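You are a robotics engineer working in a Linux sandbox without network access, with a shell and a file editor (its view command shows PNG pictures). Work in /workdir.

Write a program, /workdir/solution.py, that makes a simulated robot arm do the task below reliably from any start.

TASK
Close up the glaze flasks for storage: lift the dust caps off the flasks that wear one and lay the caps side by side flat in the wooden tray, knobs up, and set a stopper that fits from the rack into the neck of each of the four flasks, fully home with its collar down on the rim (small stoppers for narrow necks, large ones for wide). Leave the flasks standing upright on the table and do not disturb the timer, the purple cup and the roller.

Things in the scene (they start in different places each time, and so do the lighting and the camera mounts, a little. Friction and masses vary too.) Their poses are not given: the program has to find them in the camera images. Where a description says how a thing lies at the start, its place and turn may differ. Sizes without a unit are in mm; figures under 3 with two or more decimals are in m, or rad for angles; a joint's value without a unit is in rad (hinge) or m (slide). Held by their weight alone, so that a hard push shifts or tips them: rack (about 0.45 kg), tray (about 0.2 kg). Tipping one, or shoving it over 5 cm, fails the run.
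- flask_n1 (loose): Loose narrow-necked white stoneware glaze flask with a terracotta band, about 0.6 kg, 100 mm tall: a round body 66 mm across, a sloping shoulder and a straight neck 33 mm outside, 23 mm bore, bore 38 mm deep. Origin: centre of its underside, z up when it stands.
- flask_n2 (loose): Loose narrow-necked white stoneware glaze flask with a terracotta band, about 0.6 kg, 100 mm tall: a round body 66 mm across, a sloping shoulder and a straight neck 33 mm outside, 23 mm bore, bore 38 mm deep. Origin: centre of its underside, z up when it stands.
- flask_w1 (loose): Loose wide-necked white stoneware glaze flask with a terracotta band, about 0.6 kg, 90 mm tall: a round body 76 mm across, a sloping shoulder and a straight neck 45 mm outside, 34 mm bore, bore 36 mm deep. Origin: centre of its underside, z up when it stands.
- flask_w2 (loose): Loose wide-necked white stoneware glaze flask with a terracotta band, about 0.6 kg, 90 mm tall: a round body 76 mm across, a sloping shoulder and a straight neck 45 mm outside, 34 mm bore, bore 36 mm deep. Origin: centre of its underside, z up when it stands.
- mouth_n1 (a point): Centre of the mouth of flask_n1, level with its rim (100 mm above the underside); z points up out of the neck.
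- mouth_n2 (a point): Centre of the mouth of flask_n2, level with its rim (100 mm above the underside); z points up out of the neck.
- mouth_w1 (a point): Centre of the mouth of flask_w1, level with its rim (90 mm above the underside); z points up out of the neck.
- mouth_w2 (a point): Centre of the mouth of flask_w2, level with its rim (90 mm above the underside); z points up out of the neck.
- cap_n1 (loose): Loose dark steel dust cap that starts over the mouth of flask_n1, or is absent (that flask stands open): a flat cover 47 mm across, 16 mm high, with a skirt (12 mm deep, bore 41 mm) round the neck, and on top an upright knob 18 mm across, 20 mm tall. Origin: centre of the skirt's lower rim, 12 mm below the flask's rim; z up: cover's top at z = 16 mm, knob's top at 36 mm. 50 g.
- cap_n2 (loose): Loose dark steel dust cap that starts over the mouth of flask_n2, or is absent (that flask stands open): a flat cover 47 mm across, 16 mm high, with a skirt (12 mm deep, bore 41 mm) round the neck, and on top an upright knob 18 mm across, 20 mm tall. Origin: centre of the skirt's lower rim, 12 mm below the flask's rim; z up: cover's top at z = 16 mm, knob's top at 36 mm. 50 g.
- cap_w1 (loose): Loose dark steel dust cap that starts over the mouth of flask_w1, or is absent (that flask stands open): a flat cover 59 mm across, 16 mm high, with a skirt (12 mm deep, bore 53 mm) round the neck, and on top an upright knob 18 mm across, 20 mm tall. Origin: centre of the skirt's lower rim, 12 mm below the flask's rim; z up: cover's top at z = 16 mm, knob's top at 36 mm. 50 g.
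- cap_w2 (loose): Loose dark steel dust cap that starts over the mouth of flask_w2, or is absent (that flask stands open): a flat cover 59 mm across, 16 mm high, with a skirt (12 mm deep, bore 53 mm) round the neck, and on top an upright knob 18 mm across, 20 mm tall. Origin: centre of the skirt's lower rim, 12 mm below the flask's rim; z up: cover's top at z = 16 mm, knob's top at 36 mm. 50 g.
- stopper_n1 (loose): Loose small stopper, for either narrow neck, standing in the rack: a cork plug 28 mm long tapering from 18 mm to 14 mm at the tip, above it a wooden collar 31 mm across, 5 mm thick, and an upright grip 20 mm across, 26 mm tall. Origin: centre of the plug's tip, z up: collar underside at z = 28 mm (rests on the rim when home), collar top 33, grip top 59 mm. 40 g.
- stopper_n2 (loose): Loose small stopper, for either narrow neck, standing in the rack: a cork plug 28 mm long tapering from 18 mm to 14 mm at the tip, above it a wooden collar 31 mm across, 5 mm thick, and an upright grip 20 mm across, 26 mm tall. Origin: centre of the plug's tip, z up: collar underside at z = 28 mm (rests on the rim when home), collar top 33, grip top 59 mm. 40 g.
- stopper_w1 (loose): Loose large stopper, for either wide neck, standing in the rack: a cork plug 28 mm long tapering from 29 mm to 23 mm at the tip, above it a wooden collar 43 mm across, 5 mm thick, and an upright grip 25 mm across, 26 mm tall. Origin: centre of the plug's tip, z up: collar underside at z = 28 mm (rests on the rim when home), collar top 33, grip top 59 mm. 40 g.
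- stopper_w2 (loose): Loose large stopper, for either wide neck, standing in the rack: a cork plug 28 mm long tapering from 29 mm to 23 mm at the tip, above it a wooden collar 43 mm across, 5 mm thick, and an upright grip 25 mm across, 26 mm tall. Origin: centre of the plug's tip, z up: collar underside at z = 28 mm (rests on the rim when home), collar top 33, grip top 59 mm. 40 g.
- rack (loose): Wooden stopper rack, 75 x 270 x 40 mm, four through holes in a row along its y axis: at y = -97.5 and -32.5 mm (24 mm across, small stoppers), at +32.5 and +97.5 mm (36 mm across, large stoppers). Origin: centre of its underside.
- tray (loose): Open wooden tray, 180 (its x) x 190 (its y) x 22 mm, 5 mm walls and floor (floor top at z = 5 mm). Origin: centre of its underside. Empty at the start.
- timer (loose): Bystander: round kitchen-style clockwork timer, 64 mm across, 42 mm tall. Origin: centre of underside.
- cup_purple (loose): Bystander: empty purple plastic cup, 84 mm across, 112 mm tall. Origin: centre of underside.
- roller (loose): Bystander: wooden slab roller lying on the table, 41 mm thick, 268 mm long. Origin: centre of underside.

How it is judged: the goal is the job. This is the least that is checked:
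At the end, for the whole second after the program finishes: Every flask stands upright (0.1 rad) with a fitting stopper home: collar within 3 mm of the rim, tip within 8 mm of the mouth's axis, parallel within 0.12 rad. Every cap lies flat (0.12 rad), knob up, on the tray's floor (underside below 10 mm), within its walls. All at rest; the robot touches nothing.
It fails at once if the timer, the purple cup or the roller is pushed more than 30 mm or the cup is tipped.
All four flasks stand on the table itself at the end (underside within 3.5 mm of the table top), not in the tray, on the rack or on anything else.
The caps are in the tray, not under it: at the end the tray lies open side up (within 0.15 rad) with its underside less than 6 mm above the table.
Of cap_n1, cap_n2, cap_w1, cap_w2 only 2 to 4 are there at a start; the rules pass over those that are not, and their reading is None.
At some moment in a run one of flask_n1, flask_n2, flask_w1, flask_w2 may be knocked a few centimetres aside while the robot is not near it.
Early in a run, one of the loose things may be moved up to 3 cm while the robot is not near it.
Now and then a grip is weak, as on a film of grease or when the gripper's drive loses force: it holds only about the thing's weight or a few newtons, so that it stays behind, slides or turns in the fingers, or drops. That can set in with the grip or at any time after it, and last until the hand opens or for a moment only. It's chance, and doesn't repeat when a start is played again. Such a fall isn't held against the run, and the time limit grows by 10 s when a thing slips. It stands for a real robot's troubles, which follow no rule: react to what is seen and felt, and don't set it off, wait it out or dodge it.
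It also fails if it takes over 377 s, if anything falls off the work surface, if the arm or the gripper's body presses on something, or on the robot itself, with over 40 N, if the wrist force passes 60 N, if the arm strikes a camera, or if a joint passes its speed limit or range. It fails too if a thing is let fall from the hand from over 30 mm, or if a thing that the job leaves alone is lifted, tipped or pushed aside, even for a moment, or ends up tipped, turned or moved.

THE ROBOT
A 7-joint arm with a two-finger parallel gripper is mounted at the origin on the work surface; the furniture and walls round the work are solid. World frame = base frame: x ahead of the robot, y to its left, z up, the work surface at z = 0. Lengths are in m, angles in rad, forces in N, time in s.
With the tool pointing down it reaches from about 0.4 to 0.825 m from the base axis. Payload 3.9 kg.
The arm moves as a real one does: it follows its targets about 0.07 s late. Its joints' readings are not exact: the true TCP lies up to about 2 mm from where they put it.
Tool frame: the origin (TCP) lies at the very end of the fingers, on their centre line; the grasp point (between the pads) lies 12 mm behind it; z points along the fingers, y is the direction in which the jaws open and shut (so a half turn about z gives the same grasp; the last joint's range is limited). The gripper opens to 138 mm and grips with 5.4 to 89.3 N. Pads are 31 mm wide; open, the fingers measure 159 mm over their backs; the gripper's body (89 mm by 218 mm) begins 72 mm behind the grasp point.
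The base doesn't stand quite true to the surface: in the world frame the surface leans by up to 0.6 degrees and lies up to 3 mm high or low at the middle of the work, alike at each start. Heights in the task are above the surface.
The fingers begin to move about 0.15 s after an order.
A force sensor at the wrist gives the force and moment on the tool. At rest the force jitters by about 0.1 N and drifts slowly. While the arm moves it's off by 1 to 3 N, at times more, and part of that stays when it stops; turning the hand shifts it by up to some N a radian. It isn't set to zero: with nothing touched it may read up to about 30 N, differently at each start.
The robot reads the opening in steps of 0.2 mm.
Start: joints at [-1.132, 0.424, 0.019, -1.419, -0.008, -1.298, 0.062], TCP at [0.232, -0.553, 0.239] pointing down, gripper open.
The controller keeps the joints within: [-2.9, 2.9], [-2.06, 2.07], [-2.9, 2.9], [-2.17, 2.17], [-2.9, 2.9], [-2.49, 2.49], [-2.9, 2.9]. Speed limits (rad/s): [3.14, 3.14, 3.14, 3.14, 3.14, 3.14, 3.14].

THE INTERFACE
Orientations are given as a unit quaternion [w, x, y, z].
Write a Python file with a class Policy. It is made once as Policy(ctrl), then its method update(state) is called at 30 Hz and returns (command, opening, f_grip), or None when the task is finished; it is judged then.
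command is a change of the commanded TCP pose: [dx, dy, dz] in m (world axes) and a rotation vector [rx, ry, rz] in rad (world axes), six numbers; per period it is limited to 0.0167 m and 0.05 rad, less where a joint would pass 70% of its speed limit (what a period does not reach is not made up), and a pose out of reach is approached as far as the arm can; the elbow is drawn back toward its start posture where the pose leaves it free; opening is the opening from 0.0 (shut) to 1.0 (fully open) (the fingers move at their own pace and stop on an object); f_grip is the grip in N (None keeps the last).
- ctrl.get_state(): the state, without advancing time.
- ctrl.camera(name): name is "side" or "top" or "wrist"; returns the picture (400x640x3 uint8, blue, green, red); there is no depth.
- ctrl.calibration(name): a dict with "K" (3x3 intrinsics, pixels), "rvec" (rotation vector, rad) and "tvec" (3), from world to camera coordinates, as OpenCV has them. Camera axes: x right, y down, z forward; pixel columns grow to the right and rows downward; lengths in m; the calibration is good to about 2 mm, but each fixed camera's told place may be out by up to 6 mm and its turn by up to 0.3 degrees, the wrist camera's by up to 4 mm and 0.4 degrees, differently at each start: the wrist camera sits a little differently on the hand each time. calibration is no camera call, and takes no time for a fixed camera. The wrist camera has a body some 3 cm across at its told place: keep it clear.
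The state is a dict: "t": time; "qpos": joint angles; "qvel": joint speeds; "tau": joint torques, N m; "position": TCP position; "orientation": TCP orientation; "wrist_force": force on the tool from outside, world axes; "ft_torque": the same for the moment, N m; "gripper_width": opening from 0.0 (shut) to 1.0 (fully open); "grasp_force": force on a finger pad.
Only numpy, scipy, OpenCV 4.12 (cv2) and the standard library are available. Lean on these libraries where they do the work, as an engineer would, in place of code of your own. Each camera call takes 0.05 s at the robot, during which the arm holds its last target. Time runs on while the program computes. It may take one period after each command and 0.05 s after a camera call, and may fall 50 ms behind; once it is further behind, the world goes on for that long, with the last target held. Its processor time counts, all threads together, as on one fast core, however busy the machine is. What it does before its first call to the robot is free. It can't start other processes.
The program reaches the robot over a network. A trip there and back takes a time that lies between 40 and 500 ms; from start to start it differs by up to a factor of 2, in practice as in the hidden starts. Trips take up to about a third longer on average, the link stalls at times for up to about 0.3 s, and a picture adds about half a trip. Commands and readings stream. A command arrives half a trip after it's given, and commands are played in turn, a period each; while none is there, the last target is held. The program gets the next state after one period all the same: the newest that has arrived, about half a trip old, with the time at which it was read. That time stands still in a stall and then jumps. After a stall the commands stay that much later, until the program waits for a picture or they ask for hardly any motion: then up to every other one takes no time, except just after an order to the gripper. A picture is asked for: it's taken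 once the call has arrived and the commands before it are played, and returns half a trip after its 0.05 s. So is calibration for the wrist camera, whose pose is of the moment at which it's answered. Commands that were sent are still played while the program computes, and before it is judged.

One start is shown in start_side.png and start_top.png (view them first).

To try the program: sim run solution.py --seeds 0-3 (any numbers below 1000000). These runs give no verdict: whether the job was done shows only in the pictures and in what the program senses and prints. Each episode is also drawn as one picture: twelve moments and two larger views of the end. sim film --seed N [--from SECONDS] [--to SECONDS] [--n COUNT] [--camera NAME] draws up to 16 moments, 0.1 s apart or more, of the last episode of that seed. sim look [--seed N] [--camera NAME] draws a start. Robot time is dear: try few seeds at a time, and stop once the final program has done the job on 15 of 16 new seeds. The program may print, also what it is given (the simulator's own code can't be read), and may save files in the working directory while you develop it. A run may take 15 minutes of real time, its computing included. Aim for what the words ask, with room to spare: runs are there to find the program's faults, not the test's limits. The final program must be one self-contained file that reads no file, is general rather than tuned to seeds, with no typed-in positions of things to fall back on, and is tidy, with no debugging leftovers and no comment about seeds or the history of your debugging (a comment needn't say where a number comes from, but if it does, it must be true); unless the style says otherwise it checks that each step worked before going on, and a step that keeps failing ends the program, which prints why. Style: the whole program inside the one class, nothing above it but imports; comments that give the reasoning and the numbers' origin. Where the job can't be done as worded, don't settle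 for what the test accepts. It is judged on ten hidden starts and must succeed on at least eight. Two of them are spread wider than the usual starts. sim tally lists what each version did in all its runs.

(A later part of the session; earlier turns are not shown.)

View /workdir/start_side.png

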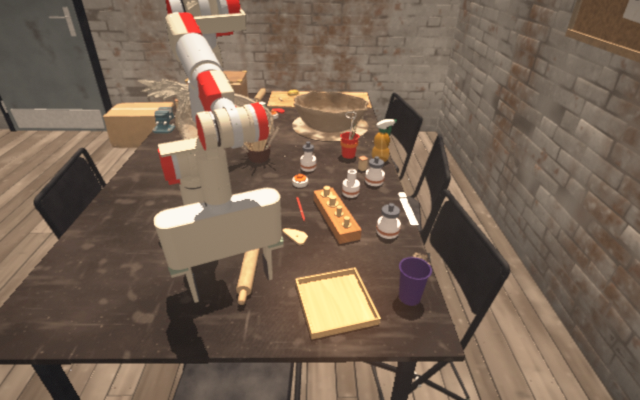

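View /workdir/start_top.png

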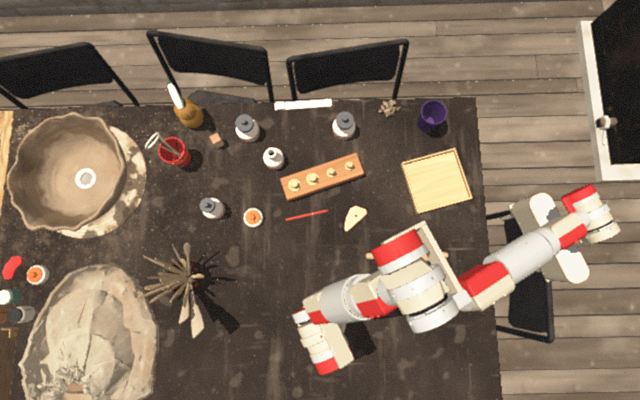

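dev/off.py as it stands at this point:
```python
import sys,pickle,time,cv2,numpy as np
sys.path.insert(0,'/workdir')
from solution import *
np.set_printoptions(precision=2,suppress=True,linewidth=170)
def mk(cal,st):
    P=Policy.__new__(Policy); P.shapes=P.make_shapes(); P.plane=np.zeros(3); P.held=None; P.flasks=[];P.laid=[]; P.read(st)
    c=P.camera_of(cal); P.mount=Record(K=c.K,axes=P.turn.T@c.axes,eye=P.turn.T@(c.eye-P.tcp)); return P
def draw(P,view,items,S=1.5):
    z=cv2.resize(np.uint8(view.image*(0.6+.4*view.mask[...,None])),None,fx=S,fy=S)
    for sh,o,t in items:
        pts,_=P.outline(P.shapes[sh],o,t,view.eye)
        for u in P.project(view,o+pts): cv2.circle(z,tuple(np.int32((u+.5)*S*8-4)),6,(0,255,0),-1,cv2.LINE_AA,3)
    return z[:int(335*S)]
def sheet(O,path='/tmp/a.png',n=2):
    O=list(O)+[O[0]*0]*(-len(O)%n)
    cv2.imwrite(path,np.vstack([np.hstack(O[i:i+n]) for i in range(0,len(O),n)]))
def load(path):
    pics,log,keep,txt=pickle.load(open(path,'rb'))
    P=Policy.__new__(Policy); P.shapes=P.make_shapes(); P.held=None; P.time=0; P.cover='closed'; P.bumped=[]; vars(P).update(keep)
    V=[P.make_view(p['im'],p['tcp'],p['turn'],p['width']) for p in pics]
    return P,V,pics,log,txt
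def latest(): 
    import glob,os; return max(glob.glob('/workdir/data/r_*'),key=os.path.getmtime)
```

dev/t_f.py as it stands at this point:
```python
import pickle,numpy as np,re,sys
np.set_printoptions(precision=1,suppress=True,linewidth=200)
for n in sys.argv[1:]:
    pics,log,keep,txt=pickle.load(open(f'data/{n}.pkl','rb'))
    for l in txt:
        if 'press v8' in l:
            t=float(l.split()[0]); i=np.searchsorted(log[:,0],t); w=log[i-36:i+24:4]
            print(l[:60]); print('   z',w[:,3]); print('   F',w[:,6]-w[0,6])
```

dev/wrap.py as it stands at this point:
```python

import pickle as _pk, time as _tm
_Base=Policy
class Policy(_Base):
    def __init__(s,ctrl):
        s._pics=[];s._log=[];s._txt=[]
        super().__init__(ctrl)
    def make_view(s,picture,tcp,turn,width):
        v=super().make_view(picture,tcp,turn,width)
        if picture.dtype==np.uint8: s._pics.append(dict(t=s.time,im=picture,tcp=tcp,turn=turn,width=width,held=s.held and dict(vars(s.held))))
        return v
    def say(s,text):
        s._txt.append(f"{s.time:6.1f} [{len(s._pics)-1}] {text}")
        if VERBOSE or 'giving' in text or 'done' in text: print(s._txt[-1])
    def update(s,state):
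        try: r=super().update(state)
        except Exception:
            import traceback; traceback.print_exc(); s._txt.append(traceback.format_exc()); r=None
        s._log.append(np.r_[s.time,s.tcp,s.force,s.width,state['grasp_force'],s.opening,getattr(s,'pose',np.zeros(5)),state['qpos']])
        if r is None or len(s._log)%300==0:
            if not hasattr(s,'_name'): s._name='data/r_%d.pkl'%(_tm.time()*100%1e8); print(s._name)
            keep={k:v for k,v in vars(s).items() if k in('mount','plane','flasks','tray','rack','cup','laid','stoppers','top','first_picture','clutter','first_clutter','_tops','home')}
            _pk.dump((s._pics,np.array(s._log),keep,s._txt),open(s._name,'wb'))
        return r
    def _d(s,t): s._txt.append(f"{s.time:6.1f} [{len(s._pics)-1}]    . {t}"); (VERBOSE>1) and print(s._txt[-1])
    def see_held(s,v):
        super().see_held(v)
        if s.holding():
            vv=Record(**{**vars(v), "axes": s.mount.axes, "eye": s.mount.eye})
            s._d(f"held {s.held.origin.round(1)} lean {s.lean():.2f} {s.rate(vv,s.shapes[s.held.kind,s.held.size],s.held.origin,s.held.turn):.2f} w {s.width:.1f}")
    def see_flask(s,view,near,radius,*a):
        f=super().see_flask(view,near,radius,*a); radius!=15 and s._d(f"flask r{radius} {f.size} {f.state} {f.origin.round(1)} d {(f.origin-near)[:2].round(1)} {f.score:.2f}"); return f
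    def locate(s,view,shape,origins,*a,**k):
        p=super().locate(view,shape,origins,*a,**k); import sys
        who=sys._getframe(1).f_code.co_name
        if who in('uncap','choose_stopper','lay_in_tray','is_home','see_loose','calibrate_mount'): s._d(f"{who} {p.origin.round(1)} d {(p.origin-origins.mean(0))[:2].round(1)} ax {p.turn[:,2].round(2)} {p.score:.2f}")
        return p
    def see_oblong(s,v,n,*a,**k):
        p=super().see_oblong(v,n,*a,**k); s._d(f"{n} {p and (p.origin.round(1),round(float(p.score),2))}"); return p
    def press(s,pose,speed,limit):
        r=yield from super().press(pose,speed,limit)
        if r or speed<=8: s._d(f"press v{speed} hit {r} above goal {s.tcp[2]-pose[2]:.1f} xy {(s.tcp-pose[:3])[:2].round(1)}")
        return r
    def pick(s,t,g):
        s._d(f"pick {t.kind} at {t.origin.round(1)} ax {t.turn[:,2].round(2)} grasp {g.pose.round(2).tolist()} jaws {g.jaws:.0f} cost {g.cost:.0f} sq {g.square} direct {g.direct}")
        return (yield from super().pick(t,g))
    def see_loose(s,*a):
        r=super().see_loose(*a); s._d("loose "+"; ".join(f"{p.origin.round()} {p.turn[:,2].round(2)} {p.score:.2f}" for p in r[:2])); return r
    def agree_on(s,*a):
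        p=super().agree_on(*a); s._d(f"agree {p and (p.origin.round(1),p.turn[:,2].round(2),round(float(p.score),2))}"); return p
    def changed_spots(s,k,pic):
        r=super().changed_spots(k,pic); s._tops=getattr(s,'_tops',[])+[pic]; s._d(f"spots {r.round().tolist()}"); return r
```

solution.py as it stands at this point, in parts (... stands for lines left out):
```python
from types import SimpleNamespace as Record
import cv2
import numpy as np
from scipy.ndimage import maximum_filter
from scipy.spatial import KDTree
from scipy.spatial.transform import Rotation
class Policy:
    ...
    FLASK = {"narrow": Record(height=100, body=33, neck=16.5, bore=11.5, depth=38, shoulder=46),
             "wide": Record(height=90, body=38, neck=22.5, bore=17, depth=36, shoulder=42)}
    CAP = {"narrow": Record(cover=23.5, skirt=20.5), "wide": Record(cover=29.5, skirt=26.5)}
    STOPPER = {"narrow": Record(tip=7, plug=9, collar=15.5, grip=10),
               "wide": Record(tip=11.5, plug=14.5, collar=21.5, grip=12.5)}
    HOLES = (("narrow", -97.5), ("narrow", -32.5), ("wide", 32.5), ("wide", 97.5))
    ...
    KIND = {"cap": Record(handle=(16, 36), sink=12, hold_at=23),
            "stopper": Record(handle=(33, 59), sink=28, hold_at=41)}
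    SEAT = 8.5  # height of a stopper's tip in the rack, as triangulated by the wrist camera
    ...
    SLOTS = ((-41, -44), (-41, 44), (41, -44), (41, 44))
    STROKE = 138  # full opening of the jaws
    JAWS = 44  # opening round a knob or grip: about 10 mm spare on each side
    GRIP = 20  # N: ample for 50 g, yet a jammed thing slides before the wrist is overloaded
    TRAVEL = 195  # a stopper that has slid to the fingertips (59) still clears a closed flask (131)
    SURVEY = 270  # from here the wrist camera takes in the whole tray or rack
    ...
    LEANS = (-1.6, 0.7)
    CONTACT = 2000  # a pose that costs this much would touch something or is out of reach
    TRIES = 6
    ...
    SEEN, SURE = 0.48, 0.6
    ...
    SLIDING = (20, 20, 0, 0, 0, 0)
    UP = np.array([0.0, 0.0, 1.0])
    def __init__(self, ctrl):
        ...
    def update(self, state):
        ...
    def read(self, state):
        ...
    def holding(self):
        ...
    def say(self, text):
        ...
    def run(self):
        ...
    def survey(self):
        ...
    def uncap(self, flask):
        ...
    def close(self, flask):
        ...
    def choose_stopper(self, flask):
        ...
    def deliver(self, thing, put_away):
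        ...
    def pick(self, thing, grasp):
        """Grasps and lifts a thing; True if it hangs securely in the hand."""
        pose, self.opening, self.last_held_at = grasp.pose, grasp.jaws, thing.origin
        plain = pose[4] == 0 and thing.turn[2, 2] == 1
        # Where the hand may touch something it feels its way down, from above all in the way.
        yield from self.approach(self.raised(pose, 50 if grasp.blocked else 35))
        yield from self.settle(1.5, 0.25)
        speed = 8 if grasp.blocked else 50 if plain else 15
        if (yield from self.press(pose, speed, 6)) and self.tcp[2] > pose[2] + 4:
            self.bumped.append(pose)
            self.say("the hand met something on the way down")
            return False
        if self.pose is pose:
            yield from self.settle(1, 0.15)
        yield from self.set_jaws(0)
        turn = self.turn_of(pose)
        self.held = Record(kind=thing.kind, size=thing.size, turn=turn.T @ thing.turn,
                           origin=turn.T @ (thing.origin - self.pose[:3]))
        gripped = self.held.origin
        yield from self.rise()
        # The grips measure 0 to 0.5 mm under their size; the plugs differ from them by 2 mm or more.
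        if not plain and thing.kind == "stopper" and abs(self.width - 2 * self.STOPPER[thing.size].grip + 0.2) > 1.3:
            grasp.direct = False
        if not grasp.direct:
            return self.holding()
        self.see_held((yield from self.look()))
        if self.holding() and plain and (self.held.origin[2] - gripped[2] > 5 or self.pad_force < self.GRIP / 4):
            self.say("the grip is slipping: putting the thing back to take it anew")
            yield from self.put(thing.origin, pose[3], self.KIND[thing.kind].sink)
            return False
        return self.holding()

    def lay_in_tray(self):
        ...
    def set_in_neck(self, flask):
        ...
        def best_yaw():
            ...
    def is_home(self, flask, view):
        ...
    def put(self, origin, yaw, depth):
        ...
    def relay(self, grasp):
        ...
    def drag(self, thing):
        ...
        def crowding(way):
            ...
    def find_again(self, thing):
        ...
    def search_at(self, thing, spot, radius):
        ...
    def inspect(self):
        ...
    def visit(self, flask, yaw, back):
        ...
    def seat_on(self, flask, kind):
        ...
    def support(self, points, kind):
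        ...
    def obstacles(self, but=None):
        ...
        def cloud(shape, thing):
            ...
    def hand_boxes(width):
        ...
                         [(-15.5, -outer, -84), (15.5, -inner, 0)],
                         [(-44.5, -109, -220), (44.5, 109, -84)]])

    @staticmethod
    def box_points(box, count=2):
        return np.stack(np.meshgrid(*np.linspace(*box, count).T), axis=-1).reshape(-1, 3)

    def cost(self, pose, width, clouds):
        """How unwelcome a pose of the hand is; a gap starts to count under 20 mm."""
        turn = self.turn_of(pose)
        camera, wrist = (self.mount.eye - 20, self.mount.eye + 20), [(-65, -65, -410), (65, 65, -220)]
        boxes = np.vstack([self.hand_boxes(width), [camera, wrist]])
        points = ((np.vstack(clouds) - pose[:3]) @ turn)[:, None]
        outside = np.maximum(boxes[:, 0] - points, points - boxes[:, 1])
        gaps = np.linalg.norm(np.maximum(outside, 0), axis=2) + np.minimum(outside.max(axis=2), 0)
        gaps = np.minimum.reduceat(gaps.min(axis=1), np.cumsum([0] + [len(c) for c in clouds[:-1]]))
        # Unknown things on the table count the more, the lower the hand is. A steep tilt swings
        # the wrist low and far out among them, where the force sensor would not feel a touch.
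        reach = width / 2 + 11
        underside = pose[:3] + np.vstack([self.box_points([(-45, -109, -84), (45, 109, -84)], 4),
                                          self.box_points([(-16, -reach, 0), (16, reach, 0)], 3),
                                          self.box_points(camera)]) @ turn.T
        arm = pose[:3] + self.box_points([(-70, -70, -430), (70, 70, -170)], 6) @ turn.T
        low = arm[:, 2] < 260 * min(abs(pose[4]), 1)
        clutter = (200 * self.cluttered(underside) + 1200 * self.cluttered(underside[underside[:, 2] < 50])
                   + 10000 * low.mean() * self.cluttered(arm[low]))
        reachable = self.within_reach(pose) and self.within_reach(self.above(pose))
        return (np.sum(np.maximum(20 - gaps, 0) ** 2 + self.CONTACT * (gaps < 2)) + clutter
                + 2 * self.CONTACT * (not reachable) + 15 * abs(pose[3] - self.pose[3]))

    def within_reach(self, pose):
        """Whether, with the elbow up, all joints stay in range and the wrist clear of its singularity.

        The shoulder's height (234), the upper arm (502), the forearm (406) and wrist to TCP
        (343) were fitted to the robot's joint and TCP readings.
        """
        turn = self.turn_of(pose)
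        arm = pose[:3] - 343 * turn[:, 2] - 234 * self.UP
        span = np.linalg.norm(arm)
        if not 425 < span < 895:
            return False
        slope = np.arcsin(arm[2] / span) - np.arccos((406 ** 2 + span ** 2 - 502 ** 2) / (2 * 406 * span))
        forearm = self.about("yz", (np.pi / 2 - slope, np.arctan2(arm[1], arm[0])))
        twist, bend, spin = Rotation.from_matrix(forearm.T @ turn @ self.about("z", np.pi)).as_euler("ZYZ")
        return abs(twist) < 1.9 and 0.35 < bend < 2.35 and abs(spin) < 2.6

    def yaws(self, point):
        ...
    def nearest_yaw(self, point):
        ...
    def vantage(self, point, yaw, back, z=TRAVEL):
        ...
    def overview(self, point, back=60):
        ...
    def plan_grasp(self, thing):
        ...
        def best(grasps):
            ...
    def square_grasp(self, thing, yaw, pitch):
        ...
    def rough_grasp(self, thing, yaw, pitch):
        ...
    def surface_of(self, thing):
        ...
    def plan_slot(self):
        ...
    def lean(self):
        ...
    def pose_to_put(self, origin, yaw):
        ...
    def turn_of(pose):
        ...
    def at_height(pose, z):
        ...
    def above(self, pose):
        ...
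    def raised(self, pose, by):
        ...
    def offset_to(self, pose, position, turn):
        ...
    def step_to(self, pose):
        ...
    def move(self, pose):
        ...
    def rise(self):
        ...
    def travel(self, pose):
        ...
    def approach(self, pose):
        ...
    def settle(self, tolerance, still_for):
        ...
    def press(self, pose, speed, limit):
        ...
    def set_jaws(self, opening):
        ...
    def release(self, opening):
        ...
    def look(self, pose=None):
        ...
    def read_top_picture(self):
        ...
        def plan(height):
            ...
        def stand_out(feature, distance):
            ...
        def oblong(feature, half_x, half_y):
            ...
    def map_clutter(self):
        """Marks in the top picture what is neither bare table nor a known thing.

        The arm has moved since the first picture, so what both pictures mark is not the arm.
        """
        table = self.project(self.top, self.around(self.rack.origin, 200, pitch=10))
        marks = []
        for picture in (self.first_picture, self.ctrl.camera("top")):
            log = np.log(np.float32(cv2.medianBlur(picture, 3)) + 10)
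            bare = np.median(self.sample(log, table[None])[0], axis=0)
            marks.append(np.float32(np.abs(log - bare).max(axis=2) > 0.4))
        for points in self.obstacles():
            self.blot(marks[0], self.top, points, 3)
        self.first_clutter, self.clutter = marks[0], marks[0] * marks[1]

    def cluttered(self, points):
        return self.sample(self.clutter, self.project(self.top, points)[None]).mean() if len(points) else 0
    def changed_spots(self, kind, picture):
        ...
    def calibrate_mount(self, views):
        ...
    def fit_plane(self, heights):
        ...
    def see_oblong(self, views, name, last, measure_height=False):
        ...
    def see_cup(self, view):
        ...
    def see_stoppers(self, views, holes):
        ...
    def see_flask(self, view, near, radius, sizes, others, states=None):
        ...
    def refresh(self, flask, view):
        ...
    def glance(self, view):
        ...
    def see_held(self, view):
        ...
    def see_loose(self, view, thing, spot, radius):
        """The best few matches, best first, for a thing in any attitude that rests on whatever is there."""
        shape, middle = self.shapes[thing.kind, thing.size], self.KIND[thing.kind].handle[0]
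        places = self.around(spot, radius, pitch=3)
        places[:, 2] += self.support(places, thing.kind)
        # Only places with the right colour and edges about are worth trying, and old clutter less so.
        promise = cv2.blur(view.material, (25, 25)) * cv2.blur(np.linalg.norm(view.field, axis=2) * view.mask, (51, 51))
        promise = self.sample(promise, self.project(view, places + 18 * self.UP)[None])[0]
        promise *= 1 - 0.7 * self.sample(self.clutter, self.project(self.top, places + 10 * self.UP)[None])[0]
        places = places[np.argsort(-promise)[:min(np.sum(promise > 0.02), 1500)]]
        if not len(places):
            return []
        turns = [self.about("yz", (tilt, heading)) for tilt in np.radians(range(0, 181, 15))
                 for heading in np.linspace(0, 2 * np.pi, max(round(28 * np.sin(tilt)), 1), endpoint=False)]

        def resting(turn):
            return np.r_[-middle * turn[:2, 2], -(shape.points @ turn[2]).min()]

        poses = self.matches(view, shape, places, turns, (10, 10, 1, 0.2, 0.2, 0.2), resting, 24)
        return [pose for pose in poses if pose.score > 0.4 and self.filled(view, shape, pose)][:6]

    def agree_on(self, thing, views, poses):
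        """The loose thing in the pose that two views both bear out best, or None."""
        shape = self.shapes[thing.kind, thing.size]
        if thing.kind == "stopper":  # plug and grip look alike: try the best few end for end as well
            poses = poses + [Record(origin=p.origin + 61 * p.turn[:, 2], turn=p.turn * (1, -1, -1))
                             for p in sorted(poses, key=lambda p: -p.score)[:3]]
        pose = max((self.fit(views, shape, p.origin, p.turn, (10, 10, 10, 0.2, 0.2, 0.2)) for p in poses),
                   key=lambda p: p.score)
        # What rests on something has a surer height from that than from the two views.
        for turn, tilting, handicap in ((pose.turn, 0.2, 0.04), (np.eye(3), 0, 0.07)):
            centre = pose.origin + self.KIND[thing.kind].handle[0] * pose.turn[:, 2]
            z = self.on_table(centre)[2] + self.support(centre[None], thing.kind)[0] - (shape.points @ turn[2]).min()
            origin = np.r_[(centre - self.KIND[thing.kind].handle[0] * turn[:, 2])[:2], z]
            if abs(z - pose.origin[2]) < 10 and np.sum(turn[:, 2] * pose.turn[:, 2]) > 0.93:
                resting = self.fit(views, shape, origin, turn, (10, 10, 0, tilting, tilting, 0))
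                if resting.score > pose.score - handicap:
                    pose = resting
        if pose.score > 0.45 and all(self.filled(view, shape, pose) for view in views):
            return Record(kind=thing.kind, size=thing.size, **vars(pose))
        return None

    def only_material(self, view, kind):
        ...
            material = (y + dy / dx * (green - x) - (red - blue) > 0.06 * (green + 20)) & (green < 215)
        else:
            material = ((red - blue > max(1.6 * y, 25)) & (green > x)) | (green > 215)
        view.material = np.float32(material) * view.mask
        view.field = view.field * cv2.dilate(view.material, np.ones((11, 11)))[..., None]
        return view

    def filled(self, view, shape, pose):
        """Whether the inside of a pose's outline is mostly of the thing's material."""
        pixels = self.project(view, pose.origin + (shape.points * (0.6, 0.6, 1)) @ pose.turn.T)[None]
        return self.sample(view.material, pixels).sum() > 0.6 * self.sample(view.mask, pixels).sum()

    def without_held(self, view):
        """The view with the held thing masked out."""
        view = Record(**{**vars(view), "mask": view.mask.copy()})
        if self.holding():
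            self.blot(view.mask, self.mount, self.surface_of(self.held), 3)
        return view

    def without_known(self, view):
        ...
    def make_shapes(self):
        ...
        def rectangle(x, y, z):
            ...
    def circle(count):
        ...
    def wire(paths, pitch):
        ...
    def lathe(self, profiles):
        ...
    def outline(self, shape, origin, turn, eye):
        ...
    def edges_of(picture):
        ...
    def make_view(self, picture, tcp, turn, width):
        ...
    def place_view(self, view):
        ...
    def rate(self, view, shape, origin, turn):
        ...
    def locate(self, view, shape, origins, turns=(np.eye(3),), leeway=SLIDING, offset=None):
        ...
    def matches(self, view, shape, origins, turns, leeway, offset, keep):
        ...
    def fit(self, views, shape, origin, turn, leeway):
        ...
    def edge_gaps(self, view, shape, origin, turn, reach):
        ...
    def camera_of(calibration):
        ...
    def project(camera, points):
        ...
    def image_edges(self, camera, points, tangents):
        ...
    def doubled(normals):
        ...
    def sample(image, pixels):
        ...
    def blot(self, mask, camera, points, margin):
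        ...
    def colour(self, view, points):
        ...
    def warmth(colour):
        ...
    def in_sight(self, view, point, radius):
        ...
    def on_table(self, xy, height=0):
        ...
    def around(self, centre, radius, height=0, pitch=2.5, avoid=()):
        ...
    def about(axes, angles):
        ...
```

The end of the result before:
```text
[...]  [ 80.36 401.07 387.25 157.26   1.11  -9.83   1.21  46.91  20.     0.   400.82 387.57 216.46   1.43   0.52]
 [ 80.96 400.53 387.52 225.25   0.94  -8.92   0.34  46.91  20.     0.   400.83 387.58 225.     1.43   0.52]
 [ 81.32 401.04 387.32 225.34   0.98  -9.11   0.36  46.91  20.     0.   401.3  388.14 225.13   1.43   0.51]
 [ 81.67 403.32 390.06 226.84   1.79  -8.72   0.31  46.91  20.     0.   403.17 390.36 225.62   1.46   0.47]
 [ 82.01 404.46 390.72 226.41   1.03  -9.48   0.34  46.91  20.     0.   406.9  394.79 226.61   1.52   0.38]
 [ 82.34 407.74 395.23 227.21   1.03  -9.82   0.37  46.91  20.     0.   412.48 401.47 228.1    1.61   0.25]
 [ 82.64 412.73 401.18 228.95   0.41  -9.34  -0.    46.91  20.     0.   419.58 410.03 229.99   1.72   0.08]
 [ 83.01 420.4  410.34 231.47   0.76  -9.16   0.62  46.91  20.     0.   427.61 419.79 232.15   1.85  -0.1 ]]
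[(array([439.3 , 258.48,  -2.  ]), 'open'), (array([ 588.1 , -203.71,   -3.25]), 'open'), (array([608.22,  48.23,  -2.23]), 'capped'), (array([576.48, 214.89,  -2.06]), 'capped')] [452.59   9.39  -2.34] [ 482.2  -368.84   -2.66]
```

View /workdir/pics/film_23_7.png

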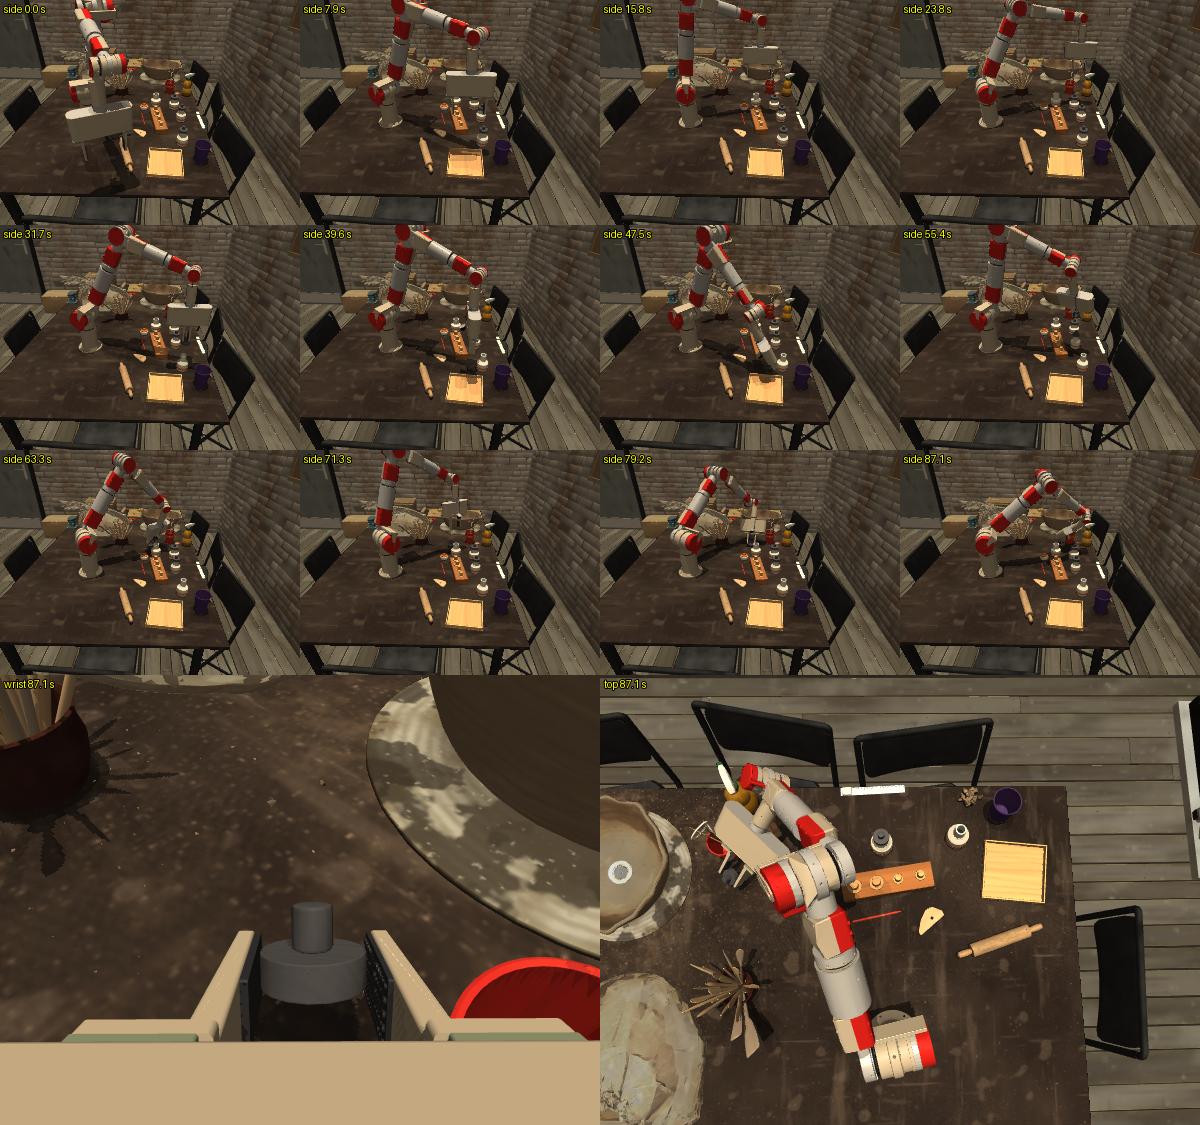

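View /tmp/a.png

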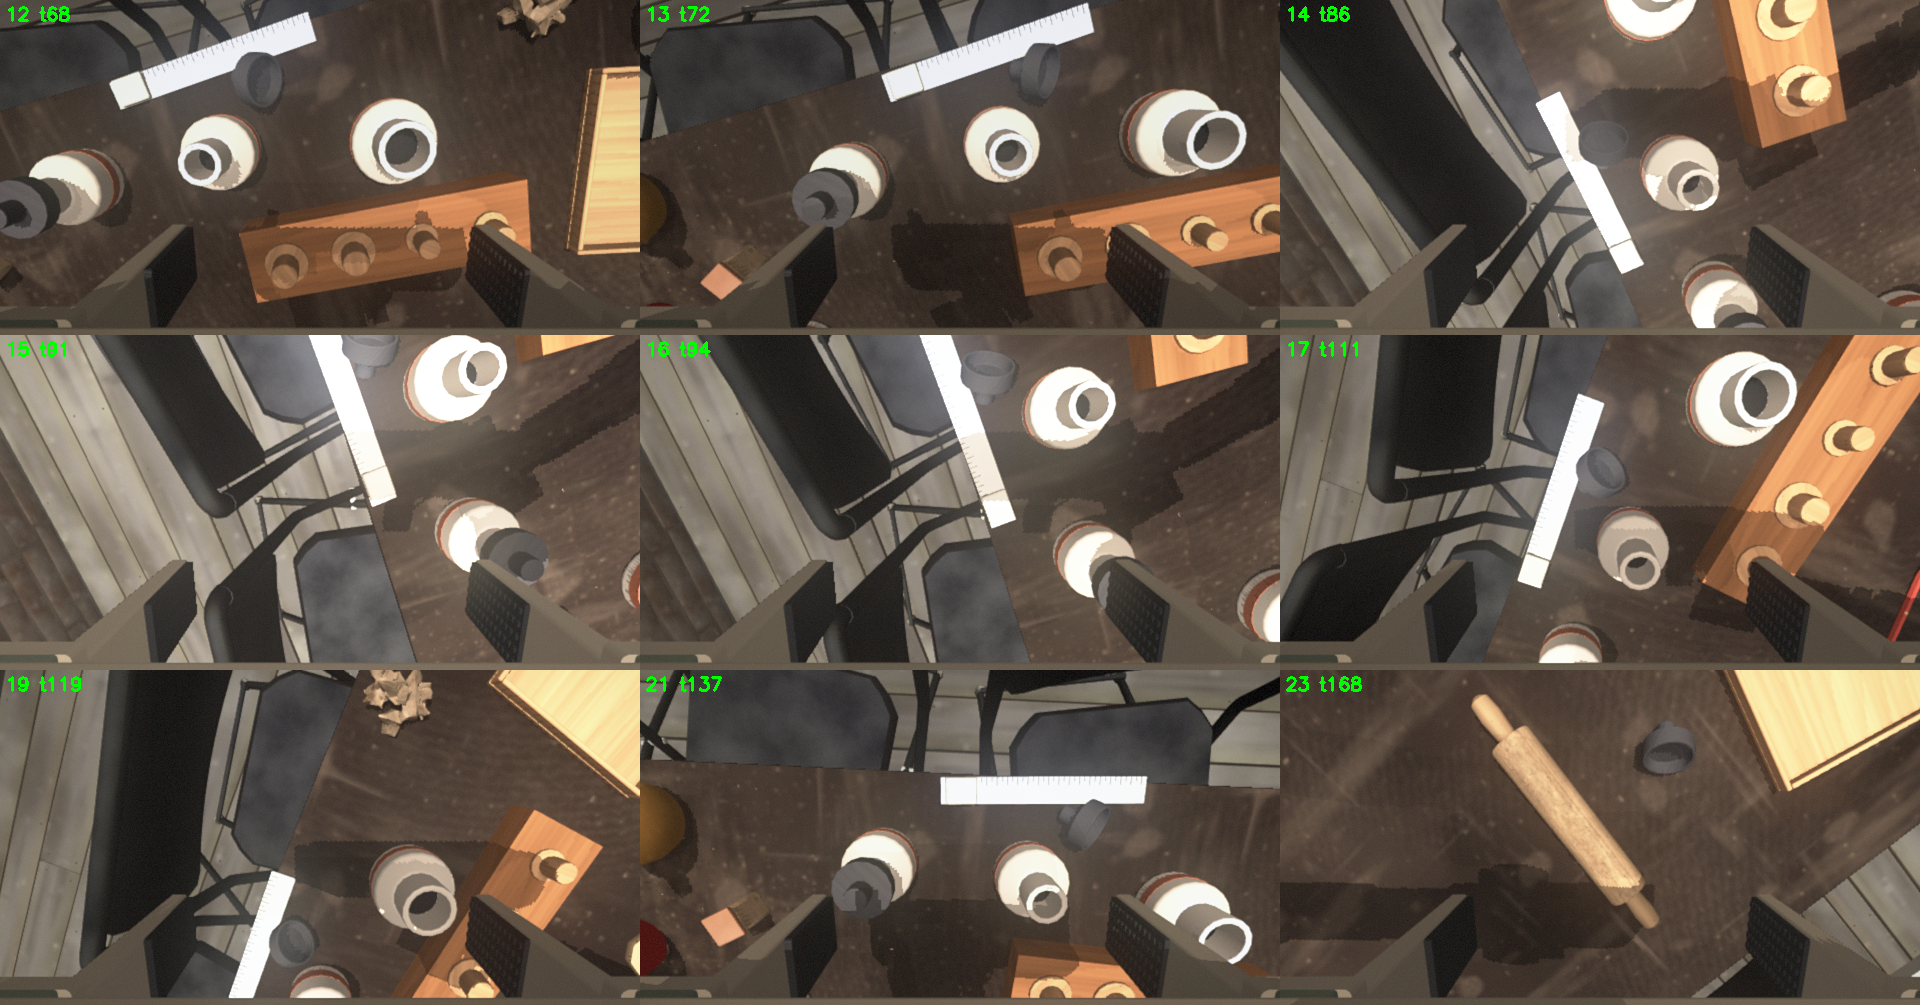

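```bash
cd /workdir && python3 - <<'E'
s=open('solution.py').read()
def rep(a,b,n=1):
    global s
    assert s.count(a)==n,(a,s.count(a)); s=s.replace(a,b)
old=s[s.index("    def cost(self, pose, width, clouds):"):s.index("    def within_reach(self, pose):")]
new='''    def cost(self, pose, width, clouds):
        """How unwelcome a pose of the hand is; a gap starts to count under 20 mm."""
        turn = self.turn_of(pose)
        camera, wrist = (self.mount.eye - 20, self.mount.eye + 20), [(-65, -65, -410), (65, 65, -220)]
        boxes = np.vstack([self.hand_boxes(width), [camera, wrist]])
        points, gaps = np.vstack(clouds) - pose[:3], np.inf
        for height in (0, 20, 40) if pose[4] else (0,):  # coming down tilted, the hand sweeps more room
            local = ((points - height * self.UP) @ turn)[:, None]
            outside = np.maximum(boxes[:, 0] - local, local - boxes[:, 1])
            signed = np.linalg.norm(np.maximum(outside, 0), axis=2) + np.minimum(outside.max(axis=2), 0)
            gaps = np.minimum(gaps, signed.min(axis=1))
        gaps = np.minimum.reduceat(gaps, np.cumsum([0] + [len(c) for c in clouds[:-1]]))
        # Unknown things on the table count the more, the lower the hand is.
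        reach = width / 2 + 11
        underside = pose[:3] + np.vstack([self.box_points([(-45, -109, -84), (45, 109, -84)], 4),
                                          self.box_points([(-16, -reach, 0), (16, reach, 0)], 3),
                                          self.box_points(camera)]) @ turn.T
        clutter = (200 * self.cluttered(underside) + 1200 * self.cluttered(underside[underside[:, 2] < 50])
                   + 1500 * np.sqrt(self.exposure(pose)))
        reachable = self.within_reach(pose) and self.within_reach(self.above(pose))
        return (np.sum(np.maximum(20 - gaps, 0) ** 2 + self.CONTACT * (gaps < 2)) + clutter
                + 2 * self.CONTACT * (not reachable) + 15 * abs(pose[3] - self.pose[3]))

    def exposure(self, pose):
        """The share of body and wrist that is low over something bulky, which may be 200 mm tall.

        It is reckoned only for the tilted or very low poses that a fallen thing calls for.
        """
        if pose[4] == 0 and pose[2] > 18:
            return 0
        body, wrist = self.hand_boxes(0)[2], [(-65, -65, -420), (65, 65, -220)]
        points = pose[:3] + np.vstack([self.box_points(box, 6) for box in (body, wrist)]) @ self.turn_of(pose).T
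        return np.mean(self.sample(self.bulky, self.project(self.top, points)[None])[0] * (points[:, 2] < 200))

'''
s=s.replace(old,new)
rep('''        self.first_clutter, self.clutter = marks[0], marks[0] * marks[1]
''','''        self.first_clutter, self.clutter = marks[0], marks[0] * marks[1]
        # A pixel is about 3 mm: bulky is what fills most of a 70 mm square, with a border.
        self.bulky = cv2.dilate(np.float32(cv2.blur(self.clutter, (23, 23)) > 0.65), np.ones((25, 25)))
''')
rep('''        yield from self.approach(self.raised(pose, 50 if grasp.blocked else 35))
''','''        yield from self.approach(self.raised(pose, 130 if self.exposure(pose) else 50 if grasp.blocked else 35))
''')
rep("speed = 8 if grasp.blocked else 50 if plain else 15","speed = 8 if grasp.blocked else 50 if plain and not self.exposure(pose) else 12")
rep("TRIES = 6","TRIES = 10  # righting a fallen cap alone can take three")
old=s[s.index("    def filled(self, view, shape, pose):"):s.index("    def without_held(self, view):")]
new='''    def plausible(self, view, shape, pose):
        """Whether a pose's outline is mostly filled with the thing's material, and seen all round.

        A straight edge of the furniture can pass for the long sides of a thing, but not for its ends.
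        """
        pixels = self.project(view, pose.origin + (shape.points * (0.6, 0.6, 1)) @ pose.turn.T)[None]
        if self.sample(view.material, pixels).sum() <= 0.6 * self.sample(view.mask, pixels).sum():
            return False
        points, tangents = self.outline(shape, pose.origin, pose.turn, view.eye)
        pixels, normals = self.image_edges(view, pose.origin + points, tangents)
        found, wanted = self.sample(view.field, pixels[None])[0], self.doubled(normals)
        across = self.sample(view.mask, pixels[None])[0] * (wanted @ found.mean(axis=0) < 0)
        return across @ np.sum(found * wanted, axis=1) > 0.25 * across.sum()

'''
s=s.replace(old,new); s=s.replace("self.filled(","self.plausible(")
open('solution.py','w').write(s)
E
sed -i "s/'first_clutter',/'first_clutter','bulky',/" dev/wrap.py
cat > dev/t_loose.py <<'E'
import sys; sys.path.insert(0,'dev')
from off import *
import re
O=[]
for n in sys.argv[1:]:
    P,V,pics,log,txt=load(f'data/{n}.pkl'); print(n)
    P.bulky=cv2.dilate(np.float32(cv2.blur(P.clutter, (23, 23)) > 0.65), np.ones((25, 25)))
    im=P.first_picture.copy(); im[P.bulky>0]=im[P.bulky>0]//2+np.uint8((0,0,120)); O.append(im)
    kind=None
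    for l in txt:
        m=re.search(r'the (\w+) (\w+) is not yet',l)
        if m: size,kind=m.groups()
        if '. loose [' in l:
            i=int(re.search(r'\[(\d+)\]',l).group(1)); spot=np.array(re.search(r'loose \[(.*?)\]',l).group(1).split(),float)
            v=P.only_material(Record(**vars(V[i])),kind)
            for f in P.flasks: P.blot(v.mask,v,f.origin+P.shapes['open',f.size].points,2)
            r=P.see_loose(v,Record(kind=kind,size=size),spot,150)
            sh=P.shapes[kind,size]
            def ac(pose):
                points, tangents = P.outline(sh, pose.origin, pose.turn, v.eye)
                pixels, normals = P.image_edges(v, pose.origin + points, tangents)
                found, wanted = P.sample(v.field, pixels[None])[0], P.doubled(normals)
                a = P.sample(v.mask, pixels[None])[0] * (wanted @ found.mean(axis=0) < 0)
                return a @ np.sum(found * wanted, axis=1)/a.sum()
            print(' ',kind,i,l[l.index('loose')+6:][:48],'->','; '.join(f"{p.origin.round()} {p.turn[2,2]:.2f} {p.score:.2f} ac {ac(p):.2f}" for p in r[:2]))
sheet(O)
E
python3 dev/t_loose.py f6 f7 f8 f9 d4 d5
```

View /tmp/a.png

```text
f6
  cap 7 [772.  -4.  24.] [-0.97 -0.06 -0.22] 0.55; [773. -> 
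  cap 8 [760.  27.  21.] [1.   0.05 0.03] 0.63; [761.  2 -> [765. 103.  21.] 0.05 0.56 ac 0.27; [786. 101.  35.] -0.98 0.47 ac 0.38
  cap 9 [801.  21.  24.] [ 0.4  -0.9  -0.19] 0.61; [791. -> [766. 149.  24.] -0.18 0.57 ac 0.26; [801.  87.  29.] -0.61 0.49 ac 0.48
  cap 10 [ 216. -622.   21.] [-0.05 -0.97  0.23] 0.71; [  -> [  84. -637.   25.] -0.27 0.57 ac 0.28
  cap 11 [ 246. -634.   22.] [-0.03 -1.    0.03] 0.57; [  -> 
  cap 12 [ 289. -628.   25.] [-0.97 -0.01 -0.26] 0.64; [  -> 
  cap 13 [ 334. -633.   21.] [-1.    0.04  0.01] 0.65; [  -> 
  cap 14 [ 296. -601.   25.] [-0.94  0.18 -0.28] 0.43 -> 
  cap 15 [ 228. -570.   25.] [ 0.01 -0.97 -0.22] 0.62; [  -> 
  cap 16 [ 202. -606.   20.] [-0.04 -0.98  0.2 ] 0.73; [  -> 
  cap 17 [ 179. -577.   25.] [ 0.   -0.94 -0.35] 0.62; [  -> 
f7
  cap 8 [ 520. -212.   25.] [ 0.6  -0.55 -0.58] 0.60; [  -> [ 520. -212.   25.] -0.58 0.60 ac 0.52; [ 521. -212.   28.] -0.58 0.58 ac 0.53
  cap 9 [ 521. -213.   28.] [ 0.58 -0.55 -0.6 ] 0.61; [  -> [ 520. -212.   29.] -0.59 0.61 ac 0.55; [ 521. -210.   29.] -0.60 0.59 ac 0.53
  cap 10 [401. 385.  24.] [ 0.11  0.81 -0.58] 0.66; [401. -> [401. 385.  24.] -0.58 0.66 ac 0.61; [401. 385.  24.] -0.58 0.64 ac 0.54
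  cap 11 [401. 384.  25.] [ 0.06  0.83 -0.56] 0.67; [401. -> [401. 384.  25.] -0.56 0.67 ac 0.60; [401. 384.  25.] -0.56 0.67 ac 0.59
f8
  cap 8 [505. 128.  -1.] [ 0.02 -0.08  1.  ] 0.80; [505. -> [505. 128.  -1.] 1.00 0.80 ac 0.79; [505. 127.   6.] 0.99 0.71 ac 0.74
  cap 9 [507. 128.  -2.] [-0.05  0.01  1.  ] 0.85; [506. -> [507. 128.  -2.] 1.00 0.85 ac 0.86; [506. 130.   6.] 1.00 0.84 ac 0.87
  stopper 33 [460. 133.  11.] [-0.33  0.9   0.3 ] 0.74; [264. -> [460. 133.  11.] 0.30 0.74 ac 0.68; [460. 133.  12.] 0.30 0.74 ac 0.69
  stopper 34 [460. 133.  12.] [-0.32  0.9   0.3 ] 0.74; [460. -> [460. 133.   8.] 0.31 0.75 ac 0.74; [460. 133.  12.] 0.30 0.74 ac 0.72
  stopper 35 [426. 348.  12.] [-0.33  0.89  0.31] 0.71; [405. -> [426. 348.   9.] 0.32 0.73 ac 0.75; [426. 348.  12.] 0.32 0.71 ac 0.70
  stopper 36 [426. 349.  12.] [-0.33  0.89  0.3 ] 0.73; [426. -> [426. 349.  12.] 0.30 0.73 ac 0.67; [426. 349.  12.] 0.30 0.72 ac 0.68
f9
  cap 8 [666.  61.  85.] [ 0.   -0.03  1.  ] 0.90; [666. -> [790.  70.  19.] 0.03 0.51 ac 0.35
  cap 9 [666.  63.  90.] [-0.01  0.14  0.99] 0.83; [666. -> [726. 120.  23.] -0.18 0.63 ac 0.32; [642. 200.   3.] 0.98 0.58 ac 0.59
  cap 12 [715.   3.  24.] [ 0.36  0.73 -0.58] 0.65; [715. -> [715.   3.  28.] -0.57 0.66 ac 0.64; [715.   3.  24.] -0.58 0.65 ac 0.60
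  cap 13 [762.  -3.  19.] [0.99 0.06 0.11] 0.83; [759.  4 -> [779.  96.  19.] 0.01 0.69 ac 0.48; [717.   3.  24.] -0.58 0.64 ac 0.52
  cap 14 [853.  68.  19.] [-0.47  0.88  0.06] 0.70; [847. -> [718.   7.  34.] -0.99 0.45 ac 0.34; [718.   7.  34.] -0.99 0.45 ac 0.32
  cap 15 [835.  75.  19.] [-0.2   0.98  0.01] 0.68; [838. -> [819. 115.  22.] -0.17 0.61 ac 0.30
  cap 16 [758.  91.  19.] [ 1.    0.05 -0.01] 0.70; [758. -> [802. 106.  22.] -0.19 0.61 ac 0.29; [785.  58.  19.] 0.02 0.48 ac 0.33
  cap 17 [822. -41.  23.] [-0.96 -0.14 -0.23] 0.67; [806. -> [716.   2.  28.] -0.57 0.60 ac 0.53; [716.   2.  28.] -0.56 0.59 ac 0.51
  cap 18 [767. -81.  23.] [ 0.97  0.01 -0.23] 0.61; [824. -> 
  cap 19 [ 836. -116.   22.] [-0.97 -0.14 -0.22] 0.70; [  -> 
  cap 20 [794.  53.  19.] [-0.12  0.99  0.02] 0.64; [785. -> [720.   1.  24.] -0.55 0.42 ac 0.29
  cap 21 [757. 124.  19.] [ 1.    0.07 -0.02] 0.63; [821. -> [816. 165.  19.] -0.07 0.48 ac 0.32
  cap 22 [ 368. -341.   27.] [ 0.58  0.57 -0.59] 0.64; [  -> [ 368. -341.   27.] -0.59 0.64 ac 0.56; [ 368. -341.   30.] -0.58 0.63 ac 0.54
  cap 23 [ 367. -340.   27.] [ 0.52  0.63 -0.58] 0.66; [  -> [ 367. -340.   27.] -0.58 0.66 ac 0.60; [ 366. -340.   30.] -0.59 0.65 ac 0.64
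  cap 24 [ 397. -313.   -2.] [-0.06 -0.08  1.  ] 0.81; [  -> [ 397. -313.    4.] 0.99 0.79 ac 0.73; [ 396. -313.    4.] 1.00 0.79 ac 0.74
  cap 25 [ 397. -315.    4.] [0.01 0.04 1.  ] 0.81; [ 396 -> [ 397. -315.    4.] 1.00 0.81 ac 0.81; [ 396. -315.   -2.] 1.00 0.81 ac 0.82
d4
  stopper 19 [494. 322.  10.] [-0.32  0.89  0.33] 0.70; [334. -> [494. 322.  10.] 0.33 0.70 ac 0.58; [477. 376.  26.] -0.30 0.61 ac 0.52
  stopper 20 [495. 320.   9.] [-0.3   0.91  0.3 ] 0.72; [477. -> [495. 320.   9.] 0.30 0.72 ac 0.69; [495. 322.   6.] 0.49 0.58 ac 0.48
  stopper 21 [496. 320.   9.] [-0.31  0.9   0.3 ] 0.73; [495. -> [496. 320.   9.] 0.30 0.73 ac 0.71; [495. 321.   6.] 0.49 0.57 ac 0.48
  stopper 22 [495. 320.   9.] [-0.3   0.91  0.3 ] 0.71; [479. -> [495. 320.   9.] 0.30 0.71 ac 0.67; [479. 376.  18.] -0.26 0.67 ac 0.58
  stopper 23 [497. 322.   6.] [-0.31  0.9   0.31] 0.72; [497. -> [497. 322.   6.] 0.31 0.72 ac 0.71; [497. 321.  10.] 0.30 0.71 ac 0.64
  stopper 24 [498. 322.   9.] [-0.31  0.9   0.3 ] 0.75; [498. -> [498. 322.   9.] 0.31 0.73 ac 0.68; [478. 376.  26.] -0.30 0.58 ac 0.49
  stopper 38 [560. -39.  12.] [ 0.19  0.96 -0.2 ] 0.67; [561. -> [459.  61.   6.] 1.00 0.82 ac 0.81; [452.  70.   7.] 0.91 0.82 ac 0.68
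  stopper 39 [562. -40.  12.] [ 0.18  0.97 -0.15] 0.70; [562. -> [462.  59.   7.] 1.00 0.86 ac 0.91; [461.  59.   7.] 1.00 0.85 ac 0.89
d5
  stopper 30 [472. 273.  20.] [-0.92  0.32 -0.24] 0.64; [471. -> [472. 273.  20.] -0.24 0.64 ac 0.58; [469. 275.  33.] -0.47 0.51 ac 0.26
  stopper 31 [473. 274.  11.] [-0.93  0.34 -0.15] 0.59; [472. -> [472. 275.  20.] -0.17 0.56 ac 0.78
  stopper 32 [ 391. -269.   12.] [ 0.45  0.88 -0.17] 0.64; [  -> [ 391. -269.   12.] -0.17 0.64 ac 0.83; [ 391. -267.   21.] -0.18 0.63 ac 0.88
  stopper 33 [ 390. -267.   21.] [ 0.45  0.85 -0.27] 0.62; [  -> [ 390. -267.   21.] -0.27 0.62 ac 0.53; [ 420. -214.    4.] 0.15 0.49 ac 0.50
```

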